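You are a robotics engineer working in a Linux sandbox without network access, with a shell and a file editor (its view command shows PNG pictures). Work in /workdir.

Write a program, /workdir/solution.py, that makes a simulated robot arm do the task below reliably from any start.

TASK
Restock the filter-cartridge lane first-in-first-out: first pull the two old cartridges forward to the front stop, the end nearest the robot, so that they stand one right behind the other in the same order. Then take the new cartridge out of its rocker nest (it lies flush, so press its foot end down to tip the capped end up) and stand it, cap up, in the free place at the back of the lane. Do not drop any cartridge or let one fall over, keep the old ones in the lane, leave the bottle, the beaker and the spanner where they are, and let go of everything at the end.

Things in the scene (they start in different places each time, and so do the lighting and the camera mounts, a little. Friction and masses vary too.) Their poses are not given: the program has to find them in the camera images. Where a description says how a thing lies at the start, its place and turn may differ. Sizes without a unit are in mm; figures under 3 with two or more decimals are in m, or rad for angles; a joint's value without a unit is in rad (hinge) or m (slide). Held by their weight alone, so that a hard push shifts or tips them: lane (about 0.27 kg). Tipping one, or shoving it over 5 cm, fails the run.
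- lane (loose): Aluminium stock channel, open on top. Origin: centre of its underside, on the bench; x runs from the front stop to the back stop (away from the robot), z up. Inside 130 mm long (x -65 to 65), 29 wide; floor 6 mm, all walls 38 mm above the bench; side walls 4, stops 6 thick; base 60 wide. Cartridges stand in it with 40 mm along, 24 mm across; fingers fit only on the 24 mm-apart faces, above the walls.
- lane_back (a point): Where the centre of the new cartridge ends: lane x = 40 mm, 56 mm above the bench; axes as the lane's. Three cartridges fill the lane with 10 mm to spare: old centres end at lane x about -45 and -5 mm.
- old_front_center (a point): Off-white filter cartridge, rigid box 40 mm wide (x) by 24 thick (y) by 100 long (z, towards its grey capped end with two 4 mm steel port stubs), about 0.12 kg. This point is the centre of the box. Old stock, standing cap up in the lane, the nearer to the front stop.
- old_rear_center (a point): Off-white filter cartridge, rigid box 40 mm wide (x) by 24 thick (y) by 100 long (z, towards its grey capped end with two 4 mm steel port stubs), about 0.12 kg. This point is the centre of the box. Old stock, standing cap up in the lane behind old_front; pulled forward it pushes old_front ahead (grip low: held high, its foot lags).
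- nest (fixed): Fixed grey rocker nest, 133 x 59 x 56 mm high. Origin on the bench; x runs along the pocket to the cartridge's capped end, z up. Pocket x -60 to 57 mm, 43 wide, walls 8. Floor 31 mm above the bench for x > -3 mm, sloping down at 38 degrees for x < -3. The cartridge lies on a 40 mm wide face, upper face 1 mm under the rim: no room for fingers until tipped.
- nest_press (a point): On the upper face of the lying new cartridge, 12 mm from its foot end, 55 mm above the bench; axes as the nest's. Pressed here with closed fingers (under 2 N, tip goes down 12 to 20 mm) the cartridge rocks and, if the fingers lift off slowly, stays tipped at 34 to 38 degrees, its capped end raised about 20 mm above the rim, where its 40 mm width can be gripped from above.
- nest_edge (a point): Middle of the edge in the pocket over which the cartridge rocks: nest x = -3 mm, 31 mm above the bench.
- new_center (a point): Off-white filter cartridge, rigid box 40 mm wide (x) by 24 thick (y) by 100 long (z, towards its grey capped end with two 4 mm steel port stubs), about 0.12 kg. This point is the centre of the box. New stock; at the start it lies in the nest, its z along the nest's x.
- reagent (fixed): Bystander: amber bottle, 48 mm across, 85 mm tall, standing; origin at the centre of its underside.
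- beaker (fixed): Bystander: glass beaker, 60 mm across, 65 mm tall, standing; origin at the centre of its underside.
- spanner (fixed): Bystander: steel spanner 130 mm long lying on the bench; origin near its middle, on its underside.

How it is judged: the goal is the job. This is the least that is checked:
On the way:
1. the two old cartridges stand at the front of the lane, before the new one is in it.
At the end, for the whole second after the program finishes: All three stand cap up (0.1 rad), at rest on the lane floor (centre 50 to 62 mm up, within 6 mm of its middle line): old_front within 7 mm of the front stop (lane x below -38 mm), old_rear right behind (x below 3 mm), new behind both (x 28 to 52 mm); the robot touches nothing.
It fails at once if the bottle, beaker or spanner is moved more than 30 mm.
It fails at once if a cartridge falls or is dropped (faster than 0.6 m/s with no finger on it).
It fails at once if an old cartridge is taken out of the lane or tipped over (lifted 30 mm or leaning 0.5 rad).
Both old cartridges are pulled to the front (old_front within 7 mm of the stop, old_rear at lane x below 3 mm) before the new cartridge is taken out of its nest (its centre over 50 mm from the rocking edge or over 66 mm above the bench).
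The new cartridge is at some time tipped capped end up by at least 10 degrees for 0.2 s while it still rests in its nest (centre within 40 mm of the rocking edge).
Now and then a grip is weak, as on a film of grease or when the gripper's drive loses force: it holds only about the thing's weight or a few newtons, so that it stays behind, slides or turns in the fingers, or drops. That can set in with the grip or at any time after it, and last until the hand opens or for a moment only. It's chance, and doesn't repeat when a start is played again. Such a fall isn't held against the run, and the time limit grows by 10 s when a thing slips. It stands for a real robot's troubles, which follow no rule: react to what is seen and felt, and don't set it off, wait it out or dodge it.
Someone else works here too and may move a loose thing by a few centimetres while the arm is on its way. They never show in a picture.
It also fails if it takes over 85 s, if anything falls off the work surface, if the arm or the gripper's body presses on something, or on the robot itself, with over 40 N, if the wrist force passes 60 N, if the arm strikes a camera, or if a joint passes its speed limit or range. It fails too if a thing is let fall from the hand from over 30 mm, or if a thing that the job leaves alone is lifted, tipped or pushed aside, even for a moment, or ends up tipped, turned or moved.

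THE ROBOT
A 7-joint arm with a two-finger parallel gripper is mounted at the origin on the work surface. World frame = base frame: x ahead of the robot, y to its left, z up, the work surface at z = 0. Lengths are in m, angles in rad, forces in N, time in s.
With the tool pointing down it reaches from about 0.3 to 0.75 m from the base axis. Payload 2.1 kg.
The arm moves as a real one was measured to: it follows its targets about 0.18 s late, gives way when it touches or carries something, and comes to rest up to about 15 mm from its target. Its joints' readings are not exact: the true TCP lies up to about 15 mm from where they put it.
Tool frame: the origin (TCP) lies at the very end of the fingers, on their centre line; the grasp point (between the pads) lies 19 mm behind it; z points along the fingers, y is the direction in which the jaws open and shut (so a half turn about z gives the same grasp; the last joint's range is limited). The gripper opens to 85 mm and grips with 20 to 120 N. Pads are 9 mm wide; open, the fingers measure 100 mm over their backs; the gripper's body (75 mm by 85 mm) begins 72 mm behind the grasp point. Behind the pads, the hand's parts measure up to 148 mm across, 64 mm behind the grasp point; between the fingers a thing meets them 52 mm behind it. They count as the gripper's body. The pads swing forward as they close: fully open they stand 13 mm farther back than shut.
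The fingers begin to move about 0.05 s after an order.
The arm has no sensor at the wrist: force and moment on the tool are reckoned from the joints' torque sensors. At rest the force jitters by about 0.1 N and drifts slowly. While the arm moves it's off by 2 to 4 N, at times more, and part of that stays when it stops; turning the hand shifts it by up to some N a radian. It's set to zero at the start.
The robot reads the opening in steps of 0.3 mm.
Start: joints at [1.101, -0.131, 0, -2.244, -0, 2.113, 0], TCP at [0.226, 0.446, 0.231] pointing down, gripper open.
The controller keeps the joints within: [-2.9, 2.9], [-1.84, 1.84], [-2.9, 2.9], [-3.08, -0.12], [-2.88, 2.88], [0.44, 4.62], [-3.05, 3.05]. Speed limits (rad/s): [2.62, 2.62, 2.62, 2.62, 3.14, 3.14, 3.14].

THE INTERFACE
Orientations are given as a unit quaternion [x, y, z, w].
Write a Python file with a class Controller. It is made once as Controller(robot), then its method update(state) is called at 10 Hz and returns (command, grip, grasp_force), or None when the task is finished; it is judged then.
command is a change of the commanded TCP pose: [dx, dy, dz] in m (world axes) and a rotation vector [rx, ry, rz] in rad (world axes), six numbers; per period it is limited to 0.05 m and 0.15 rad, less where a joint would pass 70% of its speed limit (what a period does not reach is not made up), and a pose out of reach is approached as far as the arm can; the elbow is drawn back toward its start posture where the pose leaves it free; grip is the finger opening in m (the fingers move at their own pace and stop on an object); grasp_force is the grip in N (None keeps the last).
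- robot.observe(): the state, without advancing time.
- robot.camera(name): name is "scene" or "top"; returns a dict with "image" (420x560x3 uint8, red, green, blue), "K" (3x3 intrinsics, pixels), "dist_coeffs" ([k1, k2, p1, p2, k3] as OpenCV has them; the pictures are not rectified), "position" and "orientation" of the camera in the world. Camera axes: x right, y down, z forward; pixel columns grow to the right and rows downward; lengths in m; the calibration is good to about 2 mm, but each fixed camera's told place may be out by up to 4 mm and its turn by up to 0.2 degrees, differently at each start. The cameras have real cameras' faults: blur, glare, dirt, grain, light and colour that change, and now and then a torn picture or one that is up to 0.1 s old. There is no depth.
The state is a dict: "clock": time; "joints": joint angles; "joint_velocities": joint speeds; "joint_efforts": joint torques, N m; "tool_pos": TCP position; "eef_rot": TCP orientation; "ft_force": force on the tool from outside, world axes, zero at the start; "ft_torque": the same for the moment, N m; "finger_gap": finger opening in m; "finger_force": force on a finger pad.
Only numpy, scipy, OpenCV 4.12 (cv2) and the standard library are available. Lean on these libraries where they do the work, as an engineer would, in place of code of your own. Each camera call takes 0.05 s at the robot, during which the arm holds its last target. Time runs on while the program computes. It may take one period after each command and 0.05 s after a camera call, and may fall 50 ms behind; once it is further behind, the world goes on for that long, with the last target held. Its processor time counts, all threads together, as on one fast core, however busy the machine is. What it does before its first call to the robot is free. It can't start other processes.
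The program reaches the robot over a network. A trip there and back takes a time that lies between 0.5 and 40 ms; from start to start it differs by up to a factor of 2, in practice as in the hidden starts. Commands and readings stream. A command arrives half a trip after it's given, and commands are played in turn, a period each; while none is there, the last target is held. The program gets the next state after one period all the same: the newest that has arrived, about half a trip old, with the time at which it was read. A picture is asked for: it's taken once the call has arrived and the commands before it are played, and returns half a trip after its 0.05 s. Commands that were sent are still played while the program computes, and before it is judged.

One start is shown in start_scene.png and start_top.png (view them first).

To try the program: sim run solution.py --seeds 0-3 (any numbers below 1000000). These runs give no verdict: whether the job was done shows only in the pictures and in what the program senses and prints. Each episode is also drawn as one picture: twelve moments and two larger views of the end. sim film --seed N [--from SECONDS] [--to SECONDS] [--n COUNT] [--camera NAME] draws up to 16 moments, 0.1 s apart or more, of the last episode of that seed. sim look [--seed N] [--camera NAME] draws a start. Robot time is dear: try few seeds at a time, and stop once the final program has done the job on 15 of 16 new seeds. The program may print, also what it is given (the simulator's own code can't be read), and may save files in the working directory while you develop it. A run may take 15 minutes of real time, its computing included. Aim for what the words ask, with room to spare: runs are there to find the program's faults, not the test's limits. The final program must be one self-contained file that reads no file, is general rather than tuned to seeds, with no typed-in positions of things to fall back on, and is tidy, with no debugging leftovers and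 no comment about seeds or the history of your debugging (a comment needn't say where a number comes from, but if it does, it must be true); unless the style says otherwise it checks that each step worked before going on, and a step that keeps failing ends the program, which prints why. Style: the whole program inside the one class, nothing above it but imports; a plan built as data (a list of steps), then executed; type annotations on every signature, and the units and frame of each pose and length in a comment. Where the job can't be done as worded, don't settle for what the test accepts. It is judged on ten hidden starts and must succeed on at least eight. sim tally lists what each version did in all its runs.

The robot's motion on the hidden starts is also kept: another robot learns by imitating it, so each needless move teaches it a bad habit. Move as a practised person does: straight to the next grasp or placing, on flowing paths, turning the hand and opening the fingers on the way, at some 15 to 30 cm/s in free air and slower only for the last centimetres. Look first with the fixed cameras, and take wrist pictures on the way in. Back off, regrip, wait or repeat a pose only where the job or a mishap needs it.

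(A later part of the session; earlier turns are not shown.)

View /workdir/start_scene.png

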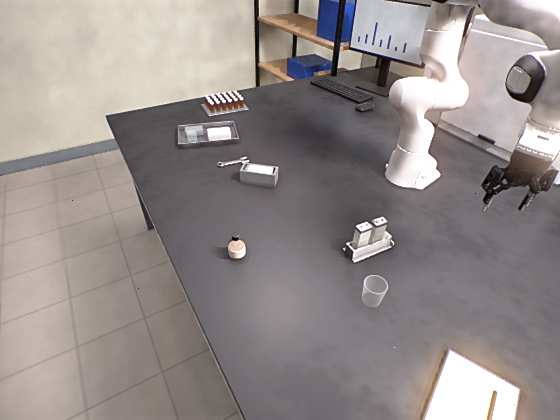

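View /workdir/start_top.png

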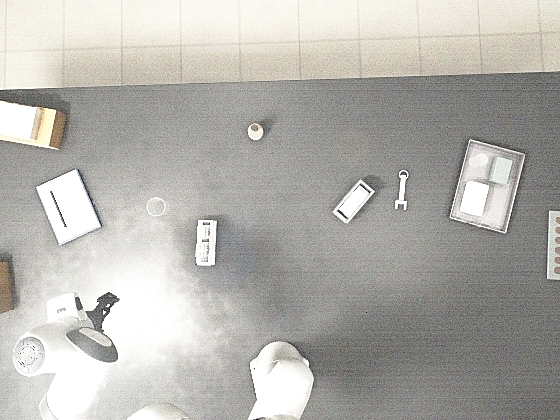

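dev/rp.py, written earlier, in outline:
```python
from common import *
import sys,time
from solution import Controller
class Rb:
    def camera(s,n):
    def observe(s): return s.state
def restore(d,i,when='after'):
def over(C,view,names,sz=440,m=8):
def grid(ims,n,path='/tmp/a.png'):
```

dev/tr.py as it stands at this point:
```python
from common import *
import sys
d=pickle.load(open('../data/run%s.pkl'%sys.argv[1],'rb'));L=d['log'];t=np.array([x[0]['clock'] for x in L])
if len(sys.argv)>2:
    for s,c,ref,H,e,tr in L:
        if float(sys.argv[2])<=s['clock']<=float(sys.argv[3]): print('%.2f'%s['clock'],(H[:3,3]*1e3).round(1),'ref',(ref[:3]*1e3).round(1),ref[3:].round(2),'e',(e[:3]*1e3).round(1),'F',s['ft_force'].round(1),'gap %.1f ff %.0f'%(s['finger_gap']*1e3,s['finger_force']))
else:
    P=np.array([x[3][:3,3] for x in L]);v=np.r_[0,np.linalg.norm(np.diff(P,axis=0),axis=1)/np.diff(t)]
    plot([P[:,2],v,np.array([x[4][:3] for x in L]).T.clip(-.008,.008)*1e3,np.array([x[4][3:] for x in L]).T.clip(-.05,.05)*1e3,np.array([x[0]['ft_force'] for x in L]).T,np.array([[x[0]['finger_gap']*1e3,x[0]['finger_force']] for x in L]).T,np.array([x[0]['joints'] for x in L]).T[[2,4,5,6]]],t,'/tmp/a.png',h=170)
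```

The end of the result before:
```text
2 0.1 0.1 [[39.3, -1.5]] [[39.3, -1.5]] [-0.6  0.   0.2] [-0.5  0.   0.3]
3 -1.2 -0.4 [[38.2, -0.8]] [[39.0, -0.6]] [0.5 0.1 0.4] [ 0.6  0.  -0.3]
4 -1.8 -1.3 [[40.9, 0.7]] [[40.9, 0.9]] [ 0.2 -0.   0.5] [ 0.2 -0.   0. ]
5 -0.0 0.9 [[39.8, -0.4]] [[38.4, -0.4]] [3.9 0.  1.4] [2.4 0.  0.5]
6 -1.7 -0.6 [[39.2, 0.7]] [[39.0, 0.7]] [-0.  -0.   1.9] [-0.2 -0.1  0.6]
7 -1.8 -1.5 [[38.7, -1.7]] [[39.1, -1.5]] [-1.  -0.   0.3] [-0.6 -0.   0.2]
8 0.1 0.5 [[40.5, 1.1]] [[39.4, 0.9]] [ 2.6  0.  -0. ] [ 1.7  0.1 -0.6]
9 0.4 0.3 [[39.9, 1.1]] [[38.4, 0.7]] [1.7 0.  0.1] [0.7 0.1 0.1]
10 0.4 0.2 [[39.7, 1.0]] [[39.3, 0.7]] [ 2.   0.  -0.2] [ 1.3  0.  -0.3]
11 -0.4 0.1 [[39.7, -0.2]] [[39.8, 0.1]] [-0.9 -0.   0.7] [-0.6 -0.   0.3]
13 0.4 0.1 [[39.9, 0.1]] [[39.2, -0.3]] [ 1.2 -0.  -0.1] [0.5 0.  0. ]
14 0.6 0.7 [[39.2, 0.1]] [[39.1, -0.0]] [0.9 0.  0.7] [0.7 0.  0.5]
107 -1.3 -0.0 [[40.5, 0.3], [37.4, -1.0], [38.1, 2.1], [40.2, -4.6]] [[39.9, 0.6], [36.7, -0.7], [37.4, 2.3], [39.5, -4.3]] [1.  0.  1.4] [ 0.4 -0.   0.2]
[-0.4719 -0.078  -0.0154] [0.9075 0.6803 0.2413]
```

```bash
cd /workdir/dev; export OMP_NUM_THREADS=1 OPENBLAS_NUM_THREADS=1; cat > t5.py <<'P'
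from rp import *
for sd in (107,10,12,13,14,6,4):
  d=run(sd);Ls=d['looks'];I=[k for k,L in enumerate(Ls) if L['before']['parent']['new']=='hand' and 0<L['before']['held']<.03 and 'after' in L];print(sd)
  for i in I[-4:]:
    C,v,L=restore(d,i);t=L['before']['state']['clock'];S=C.state
    rel=np.linalg.inv(C._frame('lane')[0]);J=C._frame('new')[1]-C._frame('lane')[1];f=C._apply(C._where('new'),(0,0,-.05));A=C._adjoint(C._tf(-f))[:3]@J;sig=np.sqrt(np.diag(A@C.cov@A.T))*1e3
    zmin=1
    for s,*_ in d['log']:
        if s['clock']>t and s['finger_force']>40: C.state=s;zmin=min(zmin,C._where('new')[2,3]-.056)
    C.state=S;W=C._where('new');W[2,3]-=zmin;C._attach('new',None,W,np.zeros(6));L0=C.pose['lane'].copy()
    v=[x for x in v if x['name']=='scene']
    for _ in range(4):
        C.cov*=0;C._loosen('new',(.003,.003,0,0,0,0));C._loosen('lane',(.003,.003,0,0,0,.005));C._loosen('front',(.003,.003,0,0,0,0));C._loosen('rear',(.003,.003,0,0,0,0));C._register(v,[('new',),('lane','front','rear')])
    print(' ',i,'sig',sig.round(1),'zerr %.1f'%(zmin*1e3),'new',((C.pose['new']-W)[:2,3]*1e3).round(1),'lane',((C.pose['lane']-L0)[:2,3]*1e3).round(1),'old',(C.pose['front'][:2,3]*1e3).round(1),(C.pose['rear'][:2,3]*1e3).round(1))
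  C,v,L=restore(d,len(Ls)-1)
  for _ in range(4):
        C.cov*=0;[C._loosen(k,(.003,.003,0,0,0,0)) for k in('new','front','rear','lane')];C._register(v,[('lane','front','rear','new')])
  print('  end',[(C.pose[k][:2,3]*1e3).round(1) for k in('front','rear','new')])
P
python3 t5.py; python3 tr.py 107 31 33.6;  python3 tr.py 107 6.5 8.6
```

```text
107
  6 sig [1.7 1.2 1.2] zerr -1.4 new [1. 2.] lane [0.5 1. ] old [-46.5  -3. ] [-5.3 -0.2]
  7 sig [2.2 1.2 1.3] zerr -2.0 new [0.9 3.6] lane [0.9 1.3] old [-47.7  -3.8] [-8.4 -0.6]
  8 sig [2.3 1.2 1.4] zerr -1.7 new [0.4 1.6] lane [0.6 0.9] old [-47.4  -3.4] [-7.1 -0.9]
  9 sig [2.4 1.1 1.4] zerr -1.2 new [0.5 1.7] lane [1. 1.] old [-47.8  -3.4] [-7.2 -1.1]
  end [array([-47.6,  -3.4]), array([-6.5, -0.5]), array([40.3, -1. ])]
10
  6 sig [0.9 1.  1. ] zerr 0.1 new [ 0.2 -0.3] lane [0.4 0.8] old [-45.6  -2. ] [-5.2 -1.1]
  end [array([-45.3,  -2.3]), array([-4.9, -1.5]), array([40.6, -1.1])]
12
  7 sig [1.1 0.8 1.1] zerr -0.7 new [0.6 0.8] lane [1.  1.1] old [-46.4  -2.6] [-6.4 -1.9]
  8 sig [0.9 0.7 0.9] zerr -1.0 new [0.9 1.1] lane [0.5 0.9] old [-46.2  -2.6] [-6.2 -1.8]
  end [array([-46.6,  -2.5]), array([-6. , -1.9]), array([39.1, -0.9])]
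13
  6 sig [2.6 0.9 2.4] zerr -54.3 new [0.  2.1] lane [0.4 0.4] old [-46.8  -0.8] [-6.1 -0.1]
  12 sig [1.  0.8 1. ] zerr -0.2 new [0.1 0.4] lane [0.2 0.3] old [-46.4  -0.5] [-5.8 -0.1]
  end [array([-46.7,  -0.6]), array([-6.4, -0. ]), array([39.6, -0.4])]
14
  9 sig [0.9 0.8 1.2] zerr 0.0 new [-0.  -0.2] lane [0.2 0.2] old [-47.3  -1.2] [-7.5  0.3]
  end [array([-47.4,  -1. ]), array([-7.2,  0.3]), array([38.5,  0.1])]
6
  6 sig [1.5 1.2 1.1] zerr -1.8 new [1.2 2.3] lane [1.3 3.8] old [-46.9   0.8] [-7.  -0.8]
  end [array([-46.5,   3.4]), array([-6.2,  1.4]), array([39.3,  0. ])]
4
  6 sig [1.6 1.3 0.9] zerr -1.4 new [1.4 2.9] lane [0.1 0.7] old [-44.1   2.1] [-3.1  1.9]
  end [array([-43.5,   1.6]), array([-2.8,  1.5]), array([42.9, -0.7])]
31.19 [ 587.5 -238.4  106.9] ref [ 588.7 -244.6  104.5] [ 0.13  0.   -0.01] e [ 0.   0.1 -0.2] F [-1.   0.6 -0.6] gap 22.3 ff 78
31.29 [ 587.5 -239.2  106.9] ref [ 588.7 -244.6  104.5] [ 0.13  0.   -0.01] e [ 0.5 -1.1 -1.2] F [-0.1  2.  -0.3] gap 22.3 ff 78
31.39 [ 587.7 -241.3  106.6] ref [ 588.7 -244.6  104.5] [ 0.13  0.   -0.01] e [ 0.7 -1.3 -1.6] F [-0.4  2.  -0.6] gap 22.3 ff 78
31.49 [ 587.6 -243.1  105.7] ref [ 588.7 -244.6  104.5] [ 0.13  0.   -0.01] e [ 1.4 -0.7 -0.3] F [-1.2  1.8  0.1] gap 22.3 ff 78
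31.59 [ 587.5 -243.8  104.7] ref [ 588.7 -244.6  104.5] [ 0.13  0.   -0.01] e [ 1.2 -0.1  0.6] F [-0.9  1.8  0.7] gap 22.3 ff 78
31.69 [ 587.8 -244.3  104.1] ref [ 588.7 -244.6  103.4] [ 0.13  0.   -0.01] e [ 0.5 -0.1  0.7] F [-0.9  1.4 -0.1] gap 22.3 ff 78
31.79 [ 588.3 -244.3  104.2] ref [ 588.7 -244.6  100.5] [ 0.13  0.   -0.01] e [ 0.2 -0.5  0.2] F [-0.9  0.6 -1. ] gap 22.3 ff 78
31.89 [ 588.4 -244.1  104.2] ref [ 588.7 -244.6   96.3] [ 0.13  0.   -0.01] e [ 0.4 -0.7 -0.6] F [-1.7  1.1 -0.8] gap 22.3 ff 78
31.99 [ 588.8 -244.2  103.4] ref [ 588.7 -244.6   91.2] [ 0.13  0.   -0.01] e [-0.7 -0.  -1.5] F [-0.5  0.6  1.4] gap 22.3 ff 78
32.09 [ 589.5 -244.7  100.9] ref [ 588.7 -244.6   85.7] [ 0.13  0.   -0.01] e [-1.4  0.7 -1.5] F [-0.3  0.6  0.9] gap 22.3 ff 78
32.19 [ 589.9 -245.1   96.5] ref [ 588.7 -244.6   80.4] [ 0.13  0.   -0.01] e [-1.2  0.5 -0.6] F [0.4 0.1 0.5] gap 22.3 ff 78
32.29 [ 589.5 -245.    90.6] ref [ 588.7 -244.6   75.5] [ 0.13  0.   -0.01] e [-0.1  0.1  0.9] F [-0.8 -1.2  3.1] gap 22.3 ff 78
32.39 [ 588.9 -244.7   84.4] ref [ 588.7 -244.6   71. ] [ 0.13  0.   -0.01] e [ 0.1 -0.1  1.2] F [-1.   0.4  1.8] gap 22.3 ff 78
32.49 [ 588.8 -244.5   79.1] ref [ 588.7 -244.6   67.4] [ 0.13  0.   -0.01] e [-0.1  0.2  0.6] F [1.5 1.  0.4] gap 22.3 ff 78
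32.59 [ 589.  -244.6   74.8] ref [ 588.7 -244.6   65.1] [ 0.13  0.   -0.01] e [-0.4  0.  -0.2] F [1.1 2.1 0.2] gap 22.3 ff 78
32.69 [ 589.  -244.6   71.1] ref [ 588.7 -244.6   62.8] [ 0.13  0.   -0.01] e [-0.3 -0.1 -0.4] F [0.9 0.8 1.2] gap 22.3 ff 78
32.79 [ 589.  -244.6   67.8] ref [ 588.7 -244.6   60.3] [ 0.13  0.   -0.01] e [-0.4 -0.  -0.2] F [ 0.3  2.2 -0.1] gap 22.3 ff 78
32.89 [ 588.9 -244.7   65. ] ref [ 588.7 -244.6   57.9] [ 0.13  0.   -0.01] e [-0.2  0.   0.3] F [-0.5  1.9 -1.2] gap 22.3 ff 78
32.99 [ 589.3 -244.6   64.3] ref [ 588.7 -244.6   55.6] [ 0.13  0.   -0.01] e [-0.6  0.4 -4.2] F [-2.2  1.9  3.9] gap 22.3 ff 79
33.09 [ 589.2 -244.6   64.3] ref [ 589.2 -244.6   64.3] [ 0.13  0.   -0.01] e [ 0.  -0.1  0.1] F [-2.2  2.2  4.6] gap 22.3 ff 79
33.19 [ 589.2 -244.6   63.9] ref [ 589.2 -244.6   64.3] [ 0.13  0.   -0.01] e [-0.1 -0.1  1.8] F [-0.   1.2  0. ] gap 25.9 ff 0
33.29 [ 589.3 -244.7   62.4] ref [ 589.3 -244.7   67.8] [ 0.13  0.   -0.01] e [ 0.3 -0.2  0.6] F [-0.2  0.7  0.9] gap 40.7 ff 0
33.39 [ 589.3 -244.7   62.4] ref [ 589.3 -244.7   81.1] [ 0.13  0.   -0.01] e [ 0.1  0.1 -0.1] F [-0.2  1.2  0.8] gap 50.0 ff 0
33.49 [ 589.7 -244.8   63.9] ref [ 589.3 -244.7   98.5] [ 0.13  0.   -0.01] e [-0.8  0.1  0.8] F [ 0.3  1.3 -0.5] gap 50.0 ff 0
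33.59 [ 589.8 -244.7   70.5] ref [ 589.3 -244.7  115.9] [ 0.13  0.   -0.01] e [-0.8  0.   1.5] F [ 1.2  1.9 -0.8] gap 50.0 ff 0
6.51 [ 594.6 -243.3   45.9] ref [ 594.4 -242.7   46. ] [0.14 0.   0.  ] e [-0.2  1.2 -0.3] F [-1.2  0.3 -0.5] gap 56.5 ff 0
6.61 [ 594.5 -243.5   46.1] ref [ 594.4 -242.7   46. ] [0.14 0.   0.  ] e [-0.1  0.9 -0. ] F [-0.4  0.8 -0.5] gap 41.7 ff 0
6.71 [ 594.7 -243.5   46.1] ref [ 594.4 -242.7   46. ] [0.14 0.   0.  ] e [-0.8  1.6 -0.6] F [-0.4  0.5  0.3] gap 26.7 ff 0
6.81 [ 595.  -243.4   46.7] ref [ 594.4 -242.7   46. ] [0.14 0.   0.  ] e [-0.5  1.1 -0.6] F [-0.1  1.2 -1.1] gap 22.3 ff 78
6.91 [ 594.7 -243.4   46.3] ref [ 594.7 -243.4   47.8] [ 0.14 -0.    0.  ] e [-0.   0.1  0.1] F [0.9 1.  1.8] gap 22.3 ff 78
7.01 [ 594.7 -243.5   46.3] ref [ 593.2 -243.7   49.3] [ 0.14 -0.    0.  ] e [ 0.1 -0.1  0. ] F [1.  0.9 0.3] gap 22.3 ff 78
7.11 [ 594.6 -243.6   46.4] ref [ 588.9 -244.2   49.3] [ 0.14 -0.    0.  ] e [0.1 0.1 1.3] F [ 0.1  1.6 -0.5] gap 22.3 ff 78
7.21 [ 593.9 -243.6   46.5] ref [ 582.7 -245.1   49.3] [ 0.14 -0.    0.  ] e [0.4 0.1 2.4] F [ 1.2  2.2 -0.4] gap 22.3 ff 78
7.31 [ 591.5 -243.9   46.8] ref [ 575.3 -246.1   49.3] [ 0.14 -0.    0.  ] e [ 0.5 -0.1  2.3] F [ 2.3  2.2 -0.2] gap 22.3 ff 78
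7.41 [ 587.1 -244.5   47.2] ref [ 567.4 -247.2   49.3] [ 0.14 -0.    0.  ] e [0.3 0.2 1.4] F [ 1.3  0.6 -0.5] gap 22.3 ff 78
7.51 [ 581.1 -245.5   48. ] ref [ 559.8 -248.2   49.3] [ 0.14 -0.    0.  ] e [0.3 0.4 0.4] F [ 2.2 -0.6 -2.8] gap 22.3 ff 78
7.61 [ 574.  -246.5   48.7] ref [ 553.1 -249.1   49.3] [ 0.14 -0.    0.  ] e [0.2 0.2 0.2] F [ 1.6  0.4 -1.5] gap 22.3 ff 78
7.71 [ 567.1 -247.3   49.1] ref [ 548.1 -249.8   49.3] [ 0.14 -0.    0.  ] e [-1.4 -0.2  0. ] F [ 3.   1.4 -0.7] gap 22.3 ff 78
7.81 [ 560.9 -248.2   49.2] ref [ 545.6 -250.1   48.6] [ 0.14 -0.    0.  ] e [-2.4 -0.5  0. ] F [ 3.   2.8 -1.4] gap 22.3 ff 78
7.91 [ 555.  -248.9   49.2] ref [ 545.4 -250.2   46.6] [ 0.14 -0.    0.  ] e [-1.9  0.1  0.1] F [ 3.4  1.  -0.1] gap 22.3 ff 78
8.01 [ 550.5 -249.7   49.1] ref [ 545.4 -250.2   46.3] [ 0.14 -0.    0.  ] e [-2.2  0.2 -0.5] F [1.7 0.3 0.3] gap 22.3 ff 78
8.11 [ 548.8 -250.2   48.3] ref [ 545.4 -250.2   46.3] [ 0.14 -0.    0.  ] e [-2.8  0.2 -0.7] F [ 2.1 -1.1 -0.4] gap 22.3 ff 78
8.21 [ 547.9 -250.1   47.2] ref [ 545.4 -250.2   46.3] [ 0.14 -0.    0.  ] e [-1.4  0.1  0.1] F [ 0.7 -0.6  1.1] gap 22.3 ff 78
8.31 [ 547.2 -249.8   46.5] ref [ 545.4 -250.2   46.3] [ 0.14 -0.    0.  ] e [-0.8 -0.5  0.5] F [0.1 0.5 1.9] gap 25.9 ff 0
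8.41 [ 546.1 -249.9   45.8] ref [ 545.4 -250.2   46.3] [ 0.14 -0.    0.  ] e [0.1 0.1 1. ] F [ 0.3 -0.5  2. ] gap 40.7 ff 0
8.51 [ 546.2 -250.9   45.8] ref [ 546.2 -250.9   51.2] [ 0.13 -0.    0.  ] e [-0.1  0.2 -0.5] F [ 1.  -0.9  1.4] gap 55.7 ff 0
```

```bash
cd /workdir/dev; export OMP_NUM_THREADS=1 OPENBLAS_NUM_THREADS=1; cat > t6.py <<'P'
from rp import *
from multiprocessing import Pool
def one(g):
  o=[]
  for sd in (107,10,12,13,14,2,3,4,5,6,7,8,9,11):
    d=run(sd);C,v,L=restore(d,len(d['looks'])-1);L0=restore(d,1)[0].pose['lane']
    v=[x for x in v if x['name']=='scene'];G=v[0]['grey']**2;v[0]['detail']=C._band((G/130)**g*5.7/g)
    for _ in range(4):
        C.cov*=0;[C._loosen(k,(.003,.003,0,0,0,0)) for k in('new','front','rear','lane')];C._loosen('lane',(0,0,0,0,0,.005));C._register(v,[('lane','front','rear','new')])
    o.append([np.mean([C.pose[k][1,3] for k in('front','rear','new')]),(np.linalg.inv(L0)@C.pose['lane'])[1,3]])
  o=np.array(o)*1e3;return g,o.T.round(1),o.mean(0),o.std(0)
for r in Pool(4).map(one,(.5,1,1.5,2.2)):print(*r,sep='\n')
P
python3 t6.py
```

```text
0.5
[[-1.6 -1.6 -1.8 -0.3 -0.2 -2.   0.1  0.9 -0.6  1.7  0.6  1.2  0.  -1.8]
 [ 2.4  3.1  1.1 -0.1 -0.2  3.2  1.9 -1.1  2.  -0.4  1.8  0.5  2.5  3. ]]
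[-0.3935  1.3969]
[1.1714 1.3714]
1
[[-1.5 -1.5 -1.7 -0.1  0.2 -1.6  0.2  2.3 -0.6  2.9  0.9  1.2  0.1 -1.6]
 [ 2.2  3.1  1.  -0.2 -0.6  2.9  1.8 -2.3  1.9 -1.6  1.6  0.4  2.4  2.6]]
[-0.0571  1.0747]
[1.4312 1.646 ]
1.5
[[-1.5 -1.5 -1.6 -0.   0.5 -1.4  0.4  3.3 -0.5  3.8  1.1  1.3  0.2 -1.4]
 [ 2.1  3.2  0.9 -0.3 -0.9  3.   1.6 -3.2  1.9 -2.4  1.4  0.2  2.3  2.3]]
[0.1769 0.8629]
[1.6741 1.8787]
2.2
[[-1.5 -1.4 -1.6  0.1  0.8 -1.5  0.7  3.6 -0.6  4.6  1.3  1.4  0.4 -1.2]
 [ 2.1  3.2  0.8 -0.3 -1.2  3.2  1.4 -3.4  2.  -3.1  1.4 -0.1  2.1  1.9]]
[0.3721 0.7244]
[1.8644 2.0167]
```

```bash
cd /workdir/dev; export OMP_NUM_THREADS=1 OPENBLAS_NUM_THREADS=1; python3 -c "
from rp import *
ims=[]
for sd,i in ((10,6),(2,6),(12,7),(11,14),(13,12),(6,6)):
    C,v,L=restore(run(sd),i);v=[x for x in v if x['name']=='scene'][0];ims.append(over(C,v,('lane',),sz=520,m=5)[:380])
grid(ims,2)"
```

View /tmp/a.png

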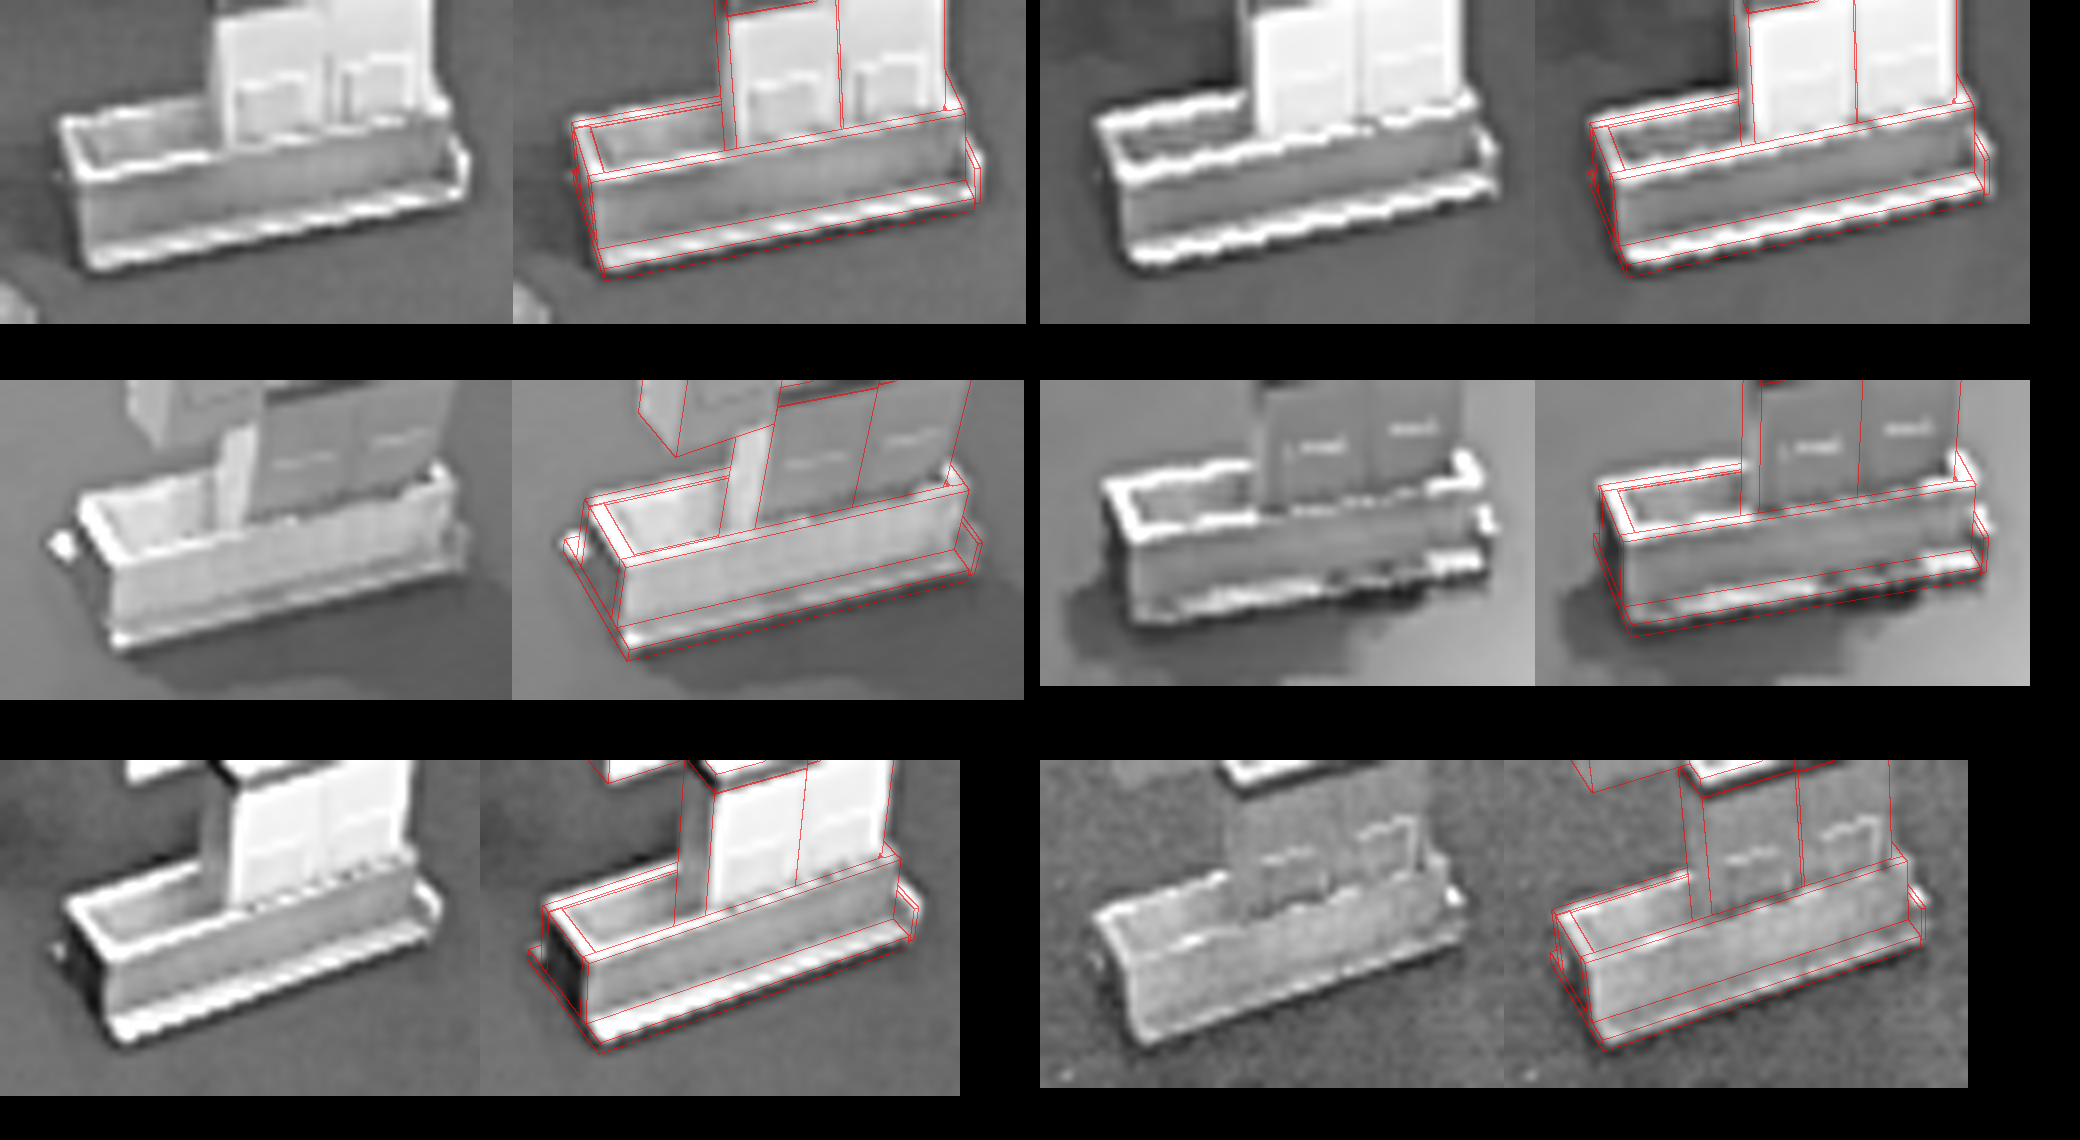

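```bash
cd /workdir/dev; export OMP_NUM_THREADS=1 OPENBLAS_NUM_THREADS=1; cat > t7.py <<'P'
from rp import *
import rp,solution
from multiprocessing import Pool
def mk(var):
  class K(solution.Controller):
    SHADES={**solution.Controller.SHADES,'m':.8,'rim':1}
    def _thing_shapes(s):
        t=super()._thing_shapes();L=t['lane']
        if 'A' in var: L.append(s._box('m',-70.5,70.5,-24,24,5,6.1))
        if 'C' in var: L.append(s._box('m',-70.5,70.5,-22,22,5,6.1))
        if 'R' in var: L+= [s._box('rim',-70.5,70.5,q*18.4,q*18.7,6,14) for q in(-1,1)]
        if 'D' in var: L[0]=s._box('base',-71,71,-31,31,0,6)
        if 'E' in var: L[0]=s._box('base',-71,71,-30,30,0,5)
        if 'S' in var: L.append(s._box('m',-71,71,-34,34,-1,0))
        return t
  return K
def one(var):
  o=[];rp.Controller=mk(var)
  for sd in (107,10,12,13,14,2,3,4,5,6,7,8,9,11):
    d=run(sd);r=[]
    I=[k for k,L in enumerate(d['looks']) if L['before']['parent']['new']=='hand' and 0<L['before']['held']<.03 and 'after' in L][-1]
    # survey with both cameras fixes the cameras; then the scene view alone
    C,v,L=restore(d,0,'before');C.cov[:]=0;C2=rp.Controller(C.robot);C2.state=C.state;C.robot.n={};list(C2._survey());L0=C2.pose['lane'].copy()
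    v=[x for x in v if x['name']=='scene'];C=C2
    for _ in range(3):
        C.cov*=0;[C._loosen(k,(.003,.003,0,0,0,0)) for k in('front','rear','lane')];C._loosen('lane',(0,0,0,0,0,.005));C._register(v,[('lane','front','rear')])
    r+=[(np.linalg.inv(L0)@C.pose['lane'])[1,3],np.mean([C.pose[k][1,3] for k in('front','rear')])]
    C,v,L=restore(d,I);L0=C.pose['lane'];v=[x for x in v if x['name']=='scene']
    for _ in range(3):
        C.cov*=0;[C._loosen(k,(.003,.003,0,0,0,0)) for k in('front','rear','lane')];C._loosen('lane',(0,0,0,0,0,.005));C._register(v,[('lane','front','rear')])
    o.append(r+[(np.linalg.inv(L0)@C.pose['lane'])[1,3],np.mean([C.pose[k][1,3] for k in('front','rear')])])
  o=np.array(o)*1e3;return var,o.T.round(1)[[0,2]],o.mean(0).round(2),o.std(0).round(2)
for r in Pool(4).map(one,sys.argv[1:]):print(*r,sep='\n')
P
python3 t7.py 0 A C AR S AS D E
```

```text
0
[[1.3 1.5 1.2 0.9 0.7 1.4 0.5 0.4 0.6 1.4 0.7 0.5 0.6 0.6]
 [0.7 0.7 0.8 0.2 0.2 0.9 1.2 0.6 0.7 3.6 1.2 0.1 0.1 0.6]]
[ 0.87 -0.91  0.82 -0.32]
[0.38 0.61 0.84 1.05]
A
[[ 0.4  0.4  0.6  0.2  0.5  0.5  0.3 -0.1  0.3  0.6  0.2  0.2  0.1  0.1]
 [-0.1 -0.1  0.  -0.1 -0.2  0.1  0.4  1.2  0.2  1.9  0.5  0.  -0.4 -0.1]]
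[ 0.31 -0.14  0.24  0.19]
[0.18 0.41 0.59 0.88]
C
[[ 0.5  0.4  0.7  0.4  0.7  0.5  0.3 -0.1  0.3  0.7  0.3  0.2  0.2  0.1]
 [-0.1 -0.1  0.1 -0.1 -0.1  0.1  0.4  1.4  0.2  2.3  0.6  0.  -0.5 -0. ]]
[ 0.37 -0.21  0.3   0.16]
[0.22 0.4  0.7  0.85]
AR
[[ 0.5  0.5  0.6  0.2  0.8  0.4  0.4  0.2  0.3  0.8  0.3  0.3  0.2  0.2]
 [-0.   0.1  0.2 -0.1  0.1  0.1  0.5  1.1  0.1  1.9  0.6  0.  -0.3 -0.2]]
[ 0.41 -0.22  0.31  0.13]
[0.2  0.47 0.57 0.89]
S
[[ 0.4  0.3  0.3  0.3  0.3  0.6  0.4 -0.4  0.3  0.4  0.1  0.   0.2  0. ]
 [ 0.3  0.3  0.2  0.1 -0.1  0.3  0.4 -0.1  0.3  0.2  0.2 -0.1 -0.2 -0.3]]
[0.24 0.07 0.11 0.25]
[0.24 0.62 0.21 1.19]
AS
[[ 0.1  0.1  1.   0.2  1.1  0.2  0.3 -0.7  0.4  0.7  0.3 -0.1  0.1  0. ]
 [-0.3 -0.1  0.1 -0.2 -0.1  0.   0.4  0.4  0.1  1.   0.4 -0.  -0.3 -0.4]]
[0.26 0.21 0.07 0.35]
[0.44 0.45 0.35 0.97]
D
[[ 1.3  1.2  1.   0.7  0.5  1.3  0.4  0.   0.8  1.   0.3  0.4  0.7  0.4]
 [ 0.4  0.5  0.3 -0.3 -0.2  1.   0.5  1.2  0.8  3.2  1.3 -0.5 -0.3  0.5]]
[ 0.72 -0.74  0.62 -0.12]
[0.39 0.68 0.91 1.04]
E
[[ 1.1  1.3  1.   0.6  0.6  1.2  0.3  0.3  0.5  1.1  0.4  0.5  0.4  0.6]
 [ 0.1  0.4  0.5 -0.2  0.   0.7  0.8  0.9  0.6  3.   1.1 -0.2 -0.3  0.4]]
[ 0.71 -0.68  0.57 -0.1 ]
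[0.35 0.59 0.8  0.97]
```

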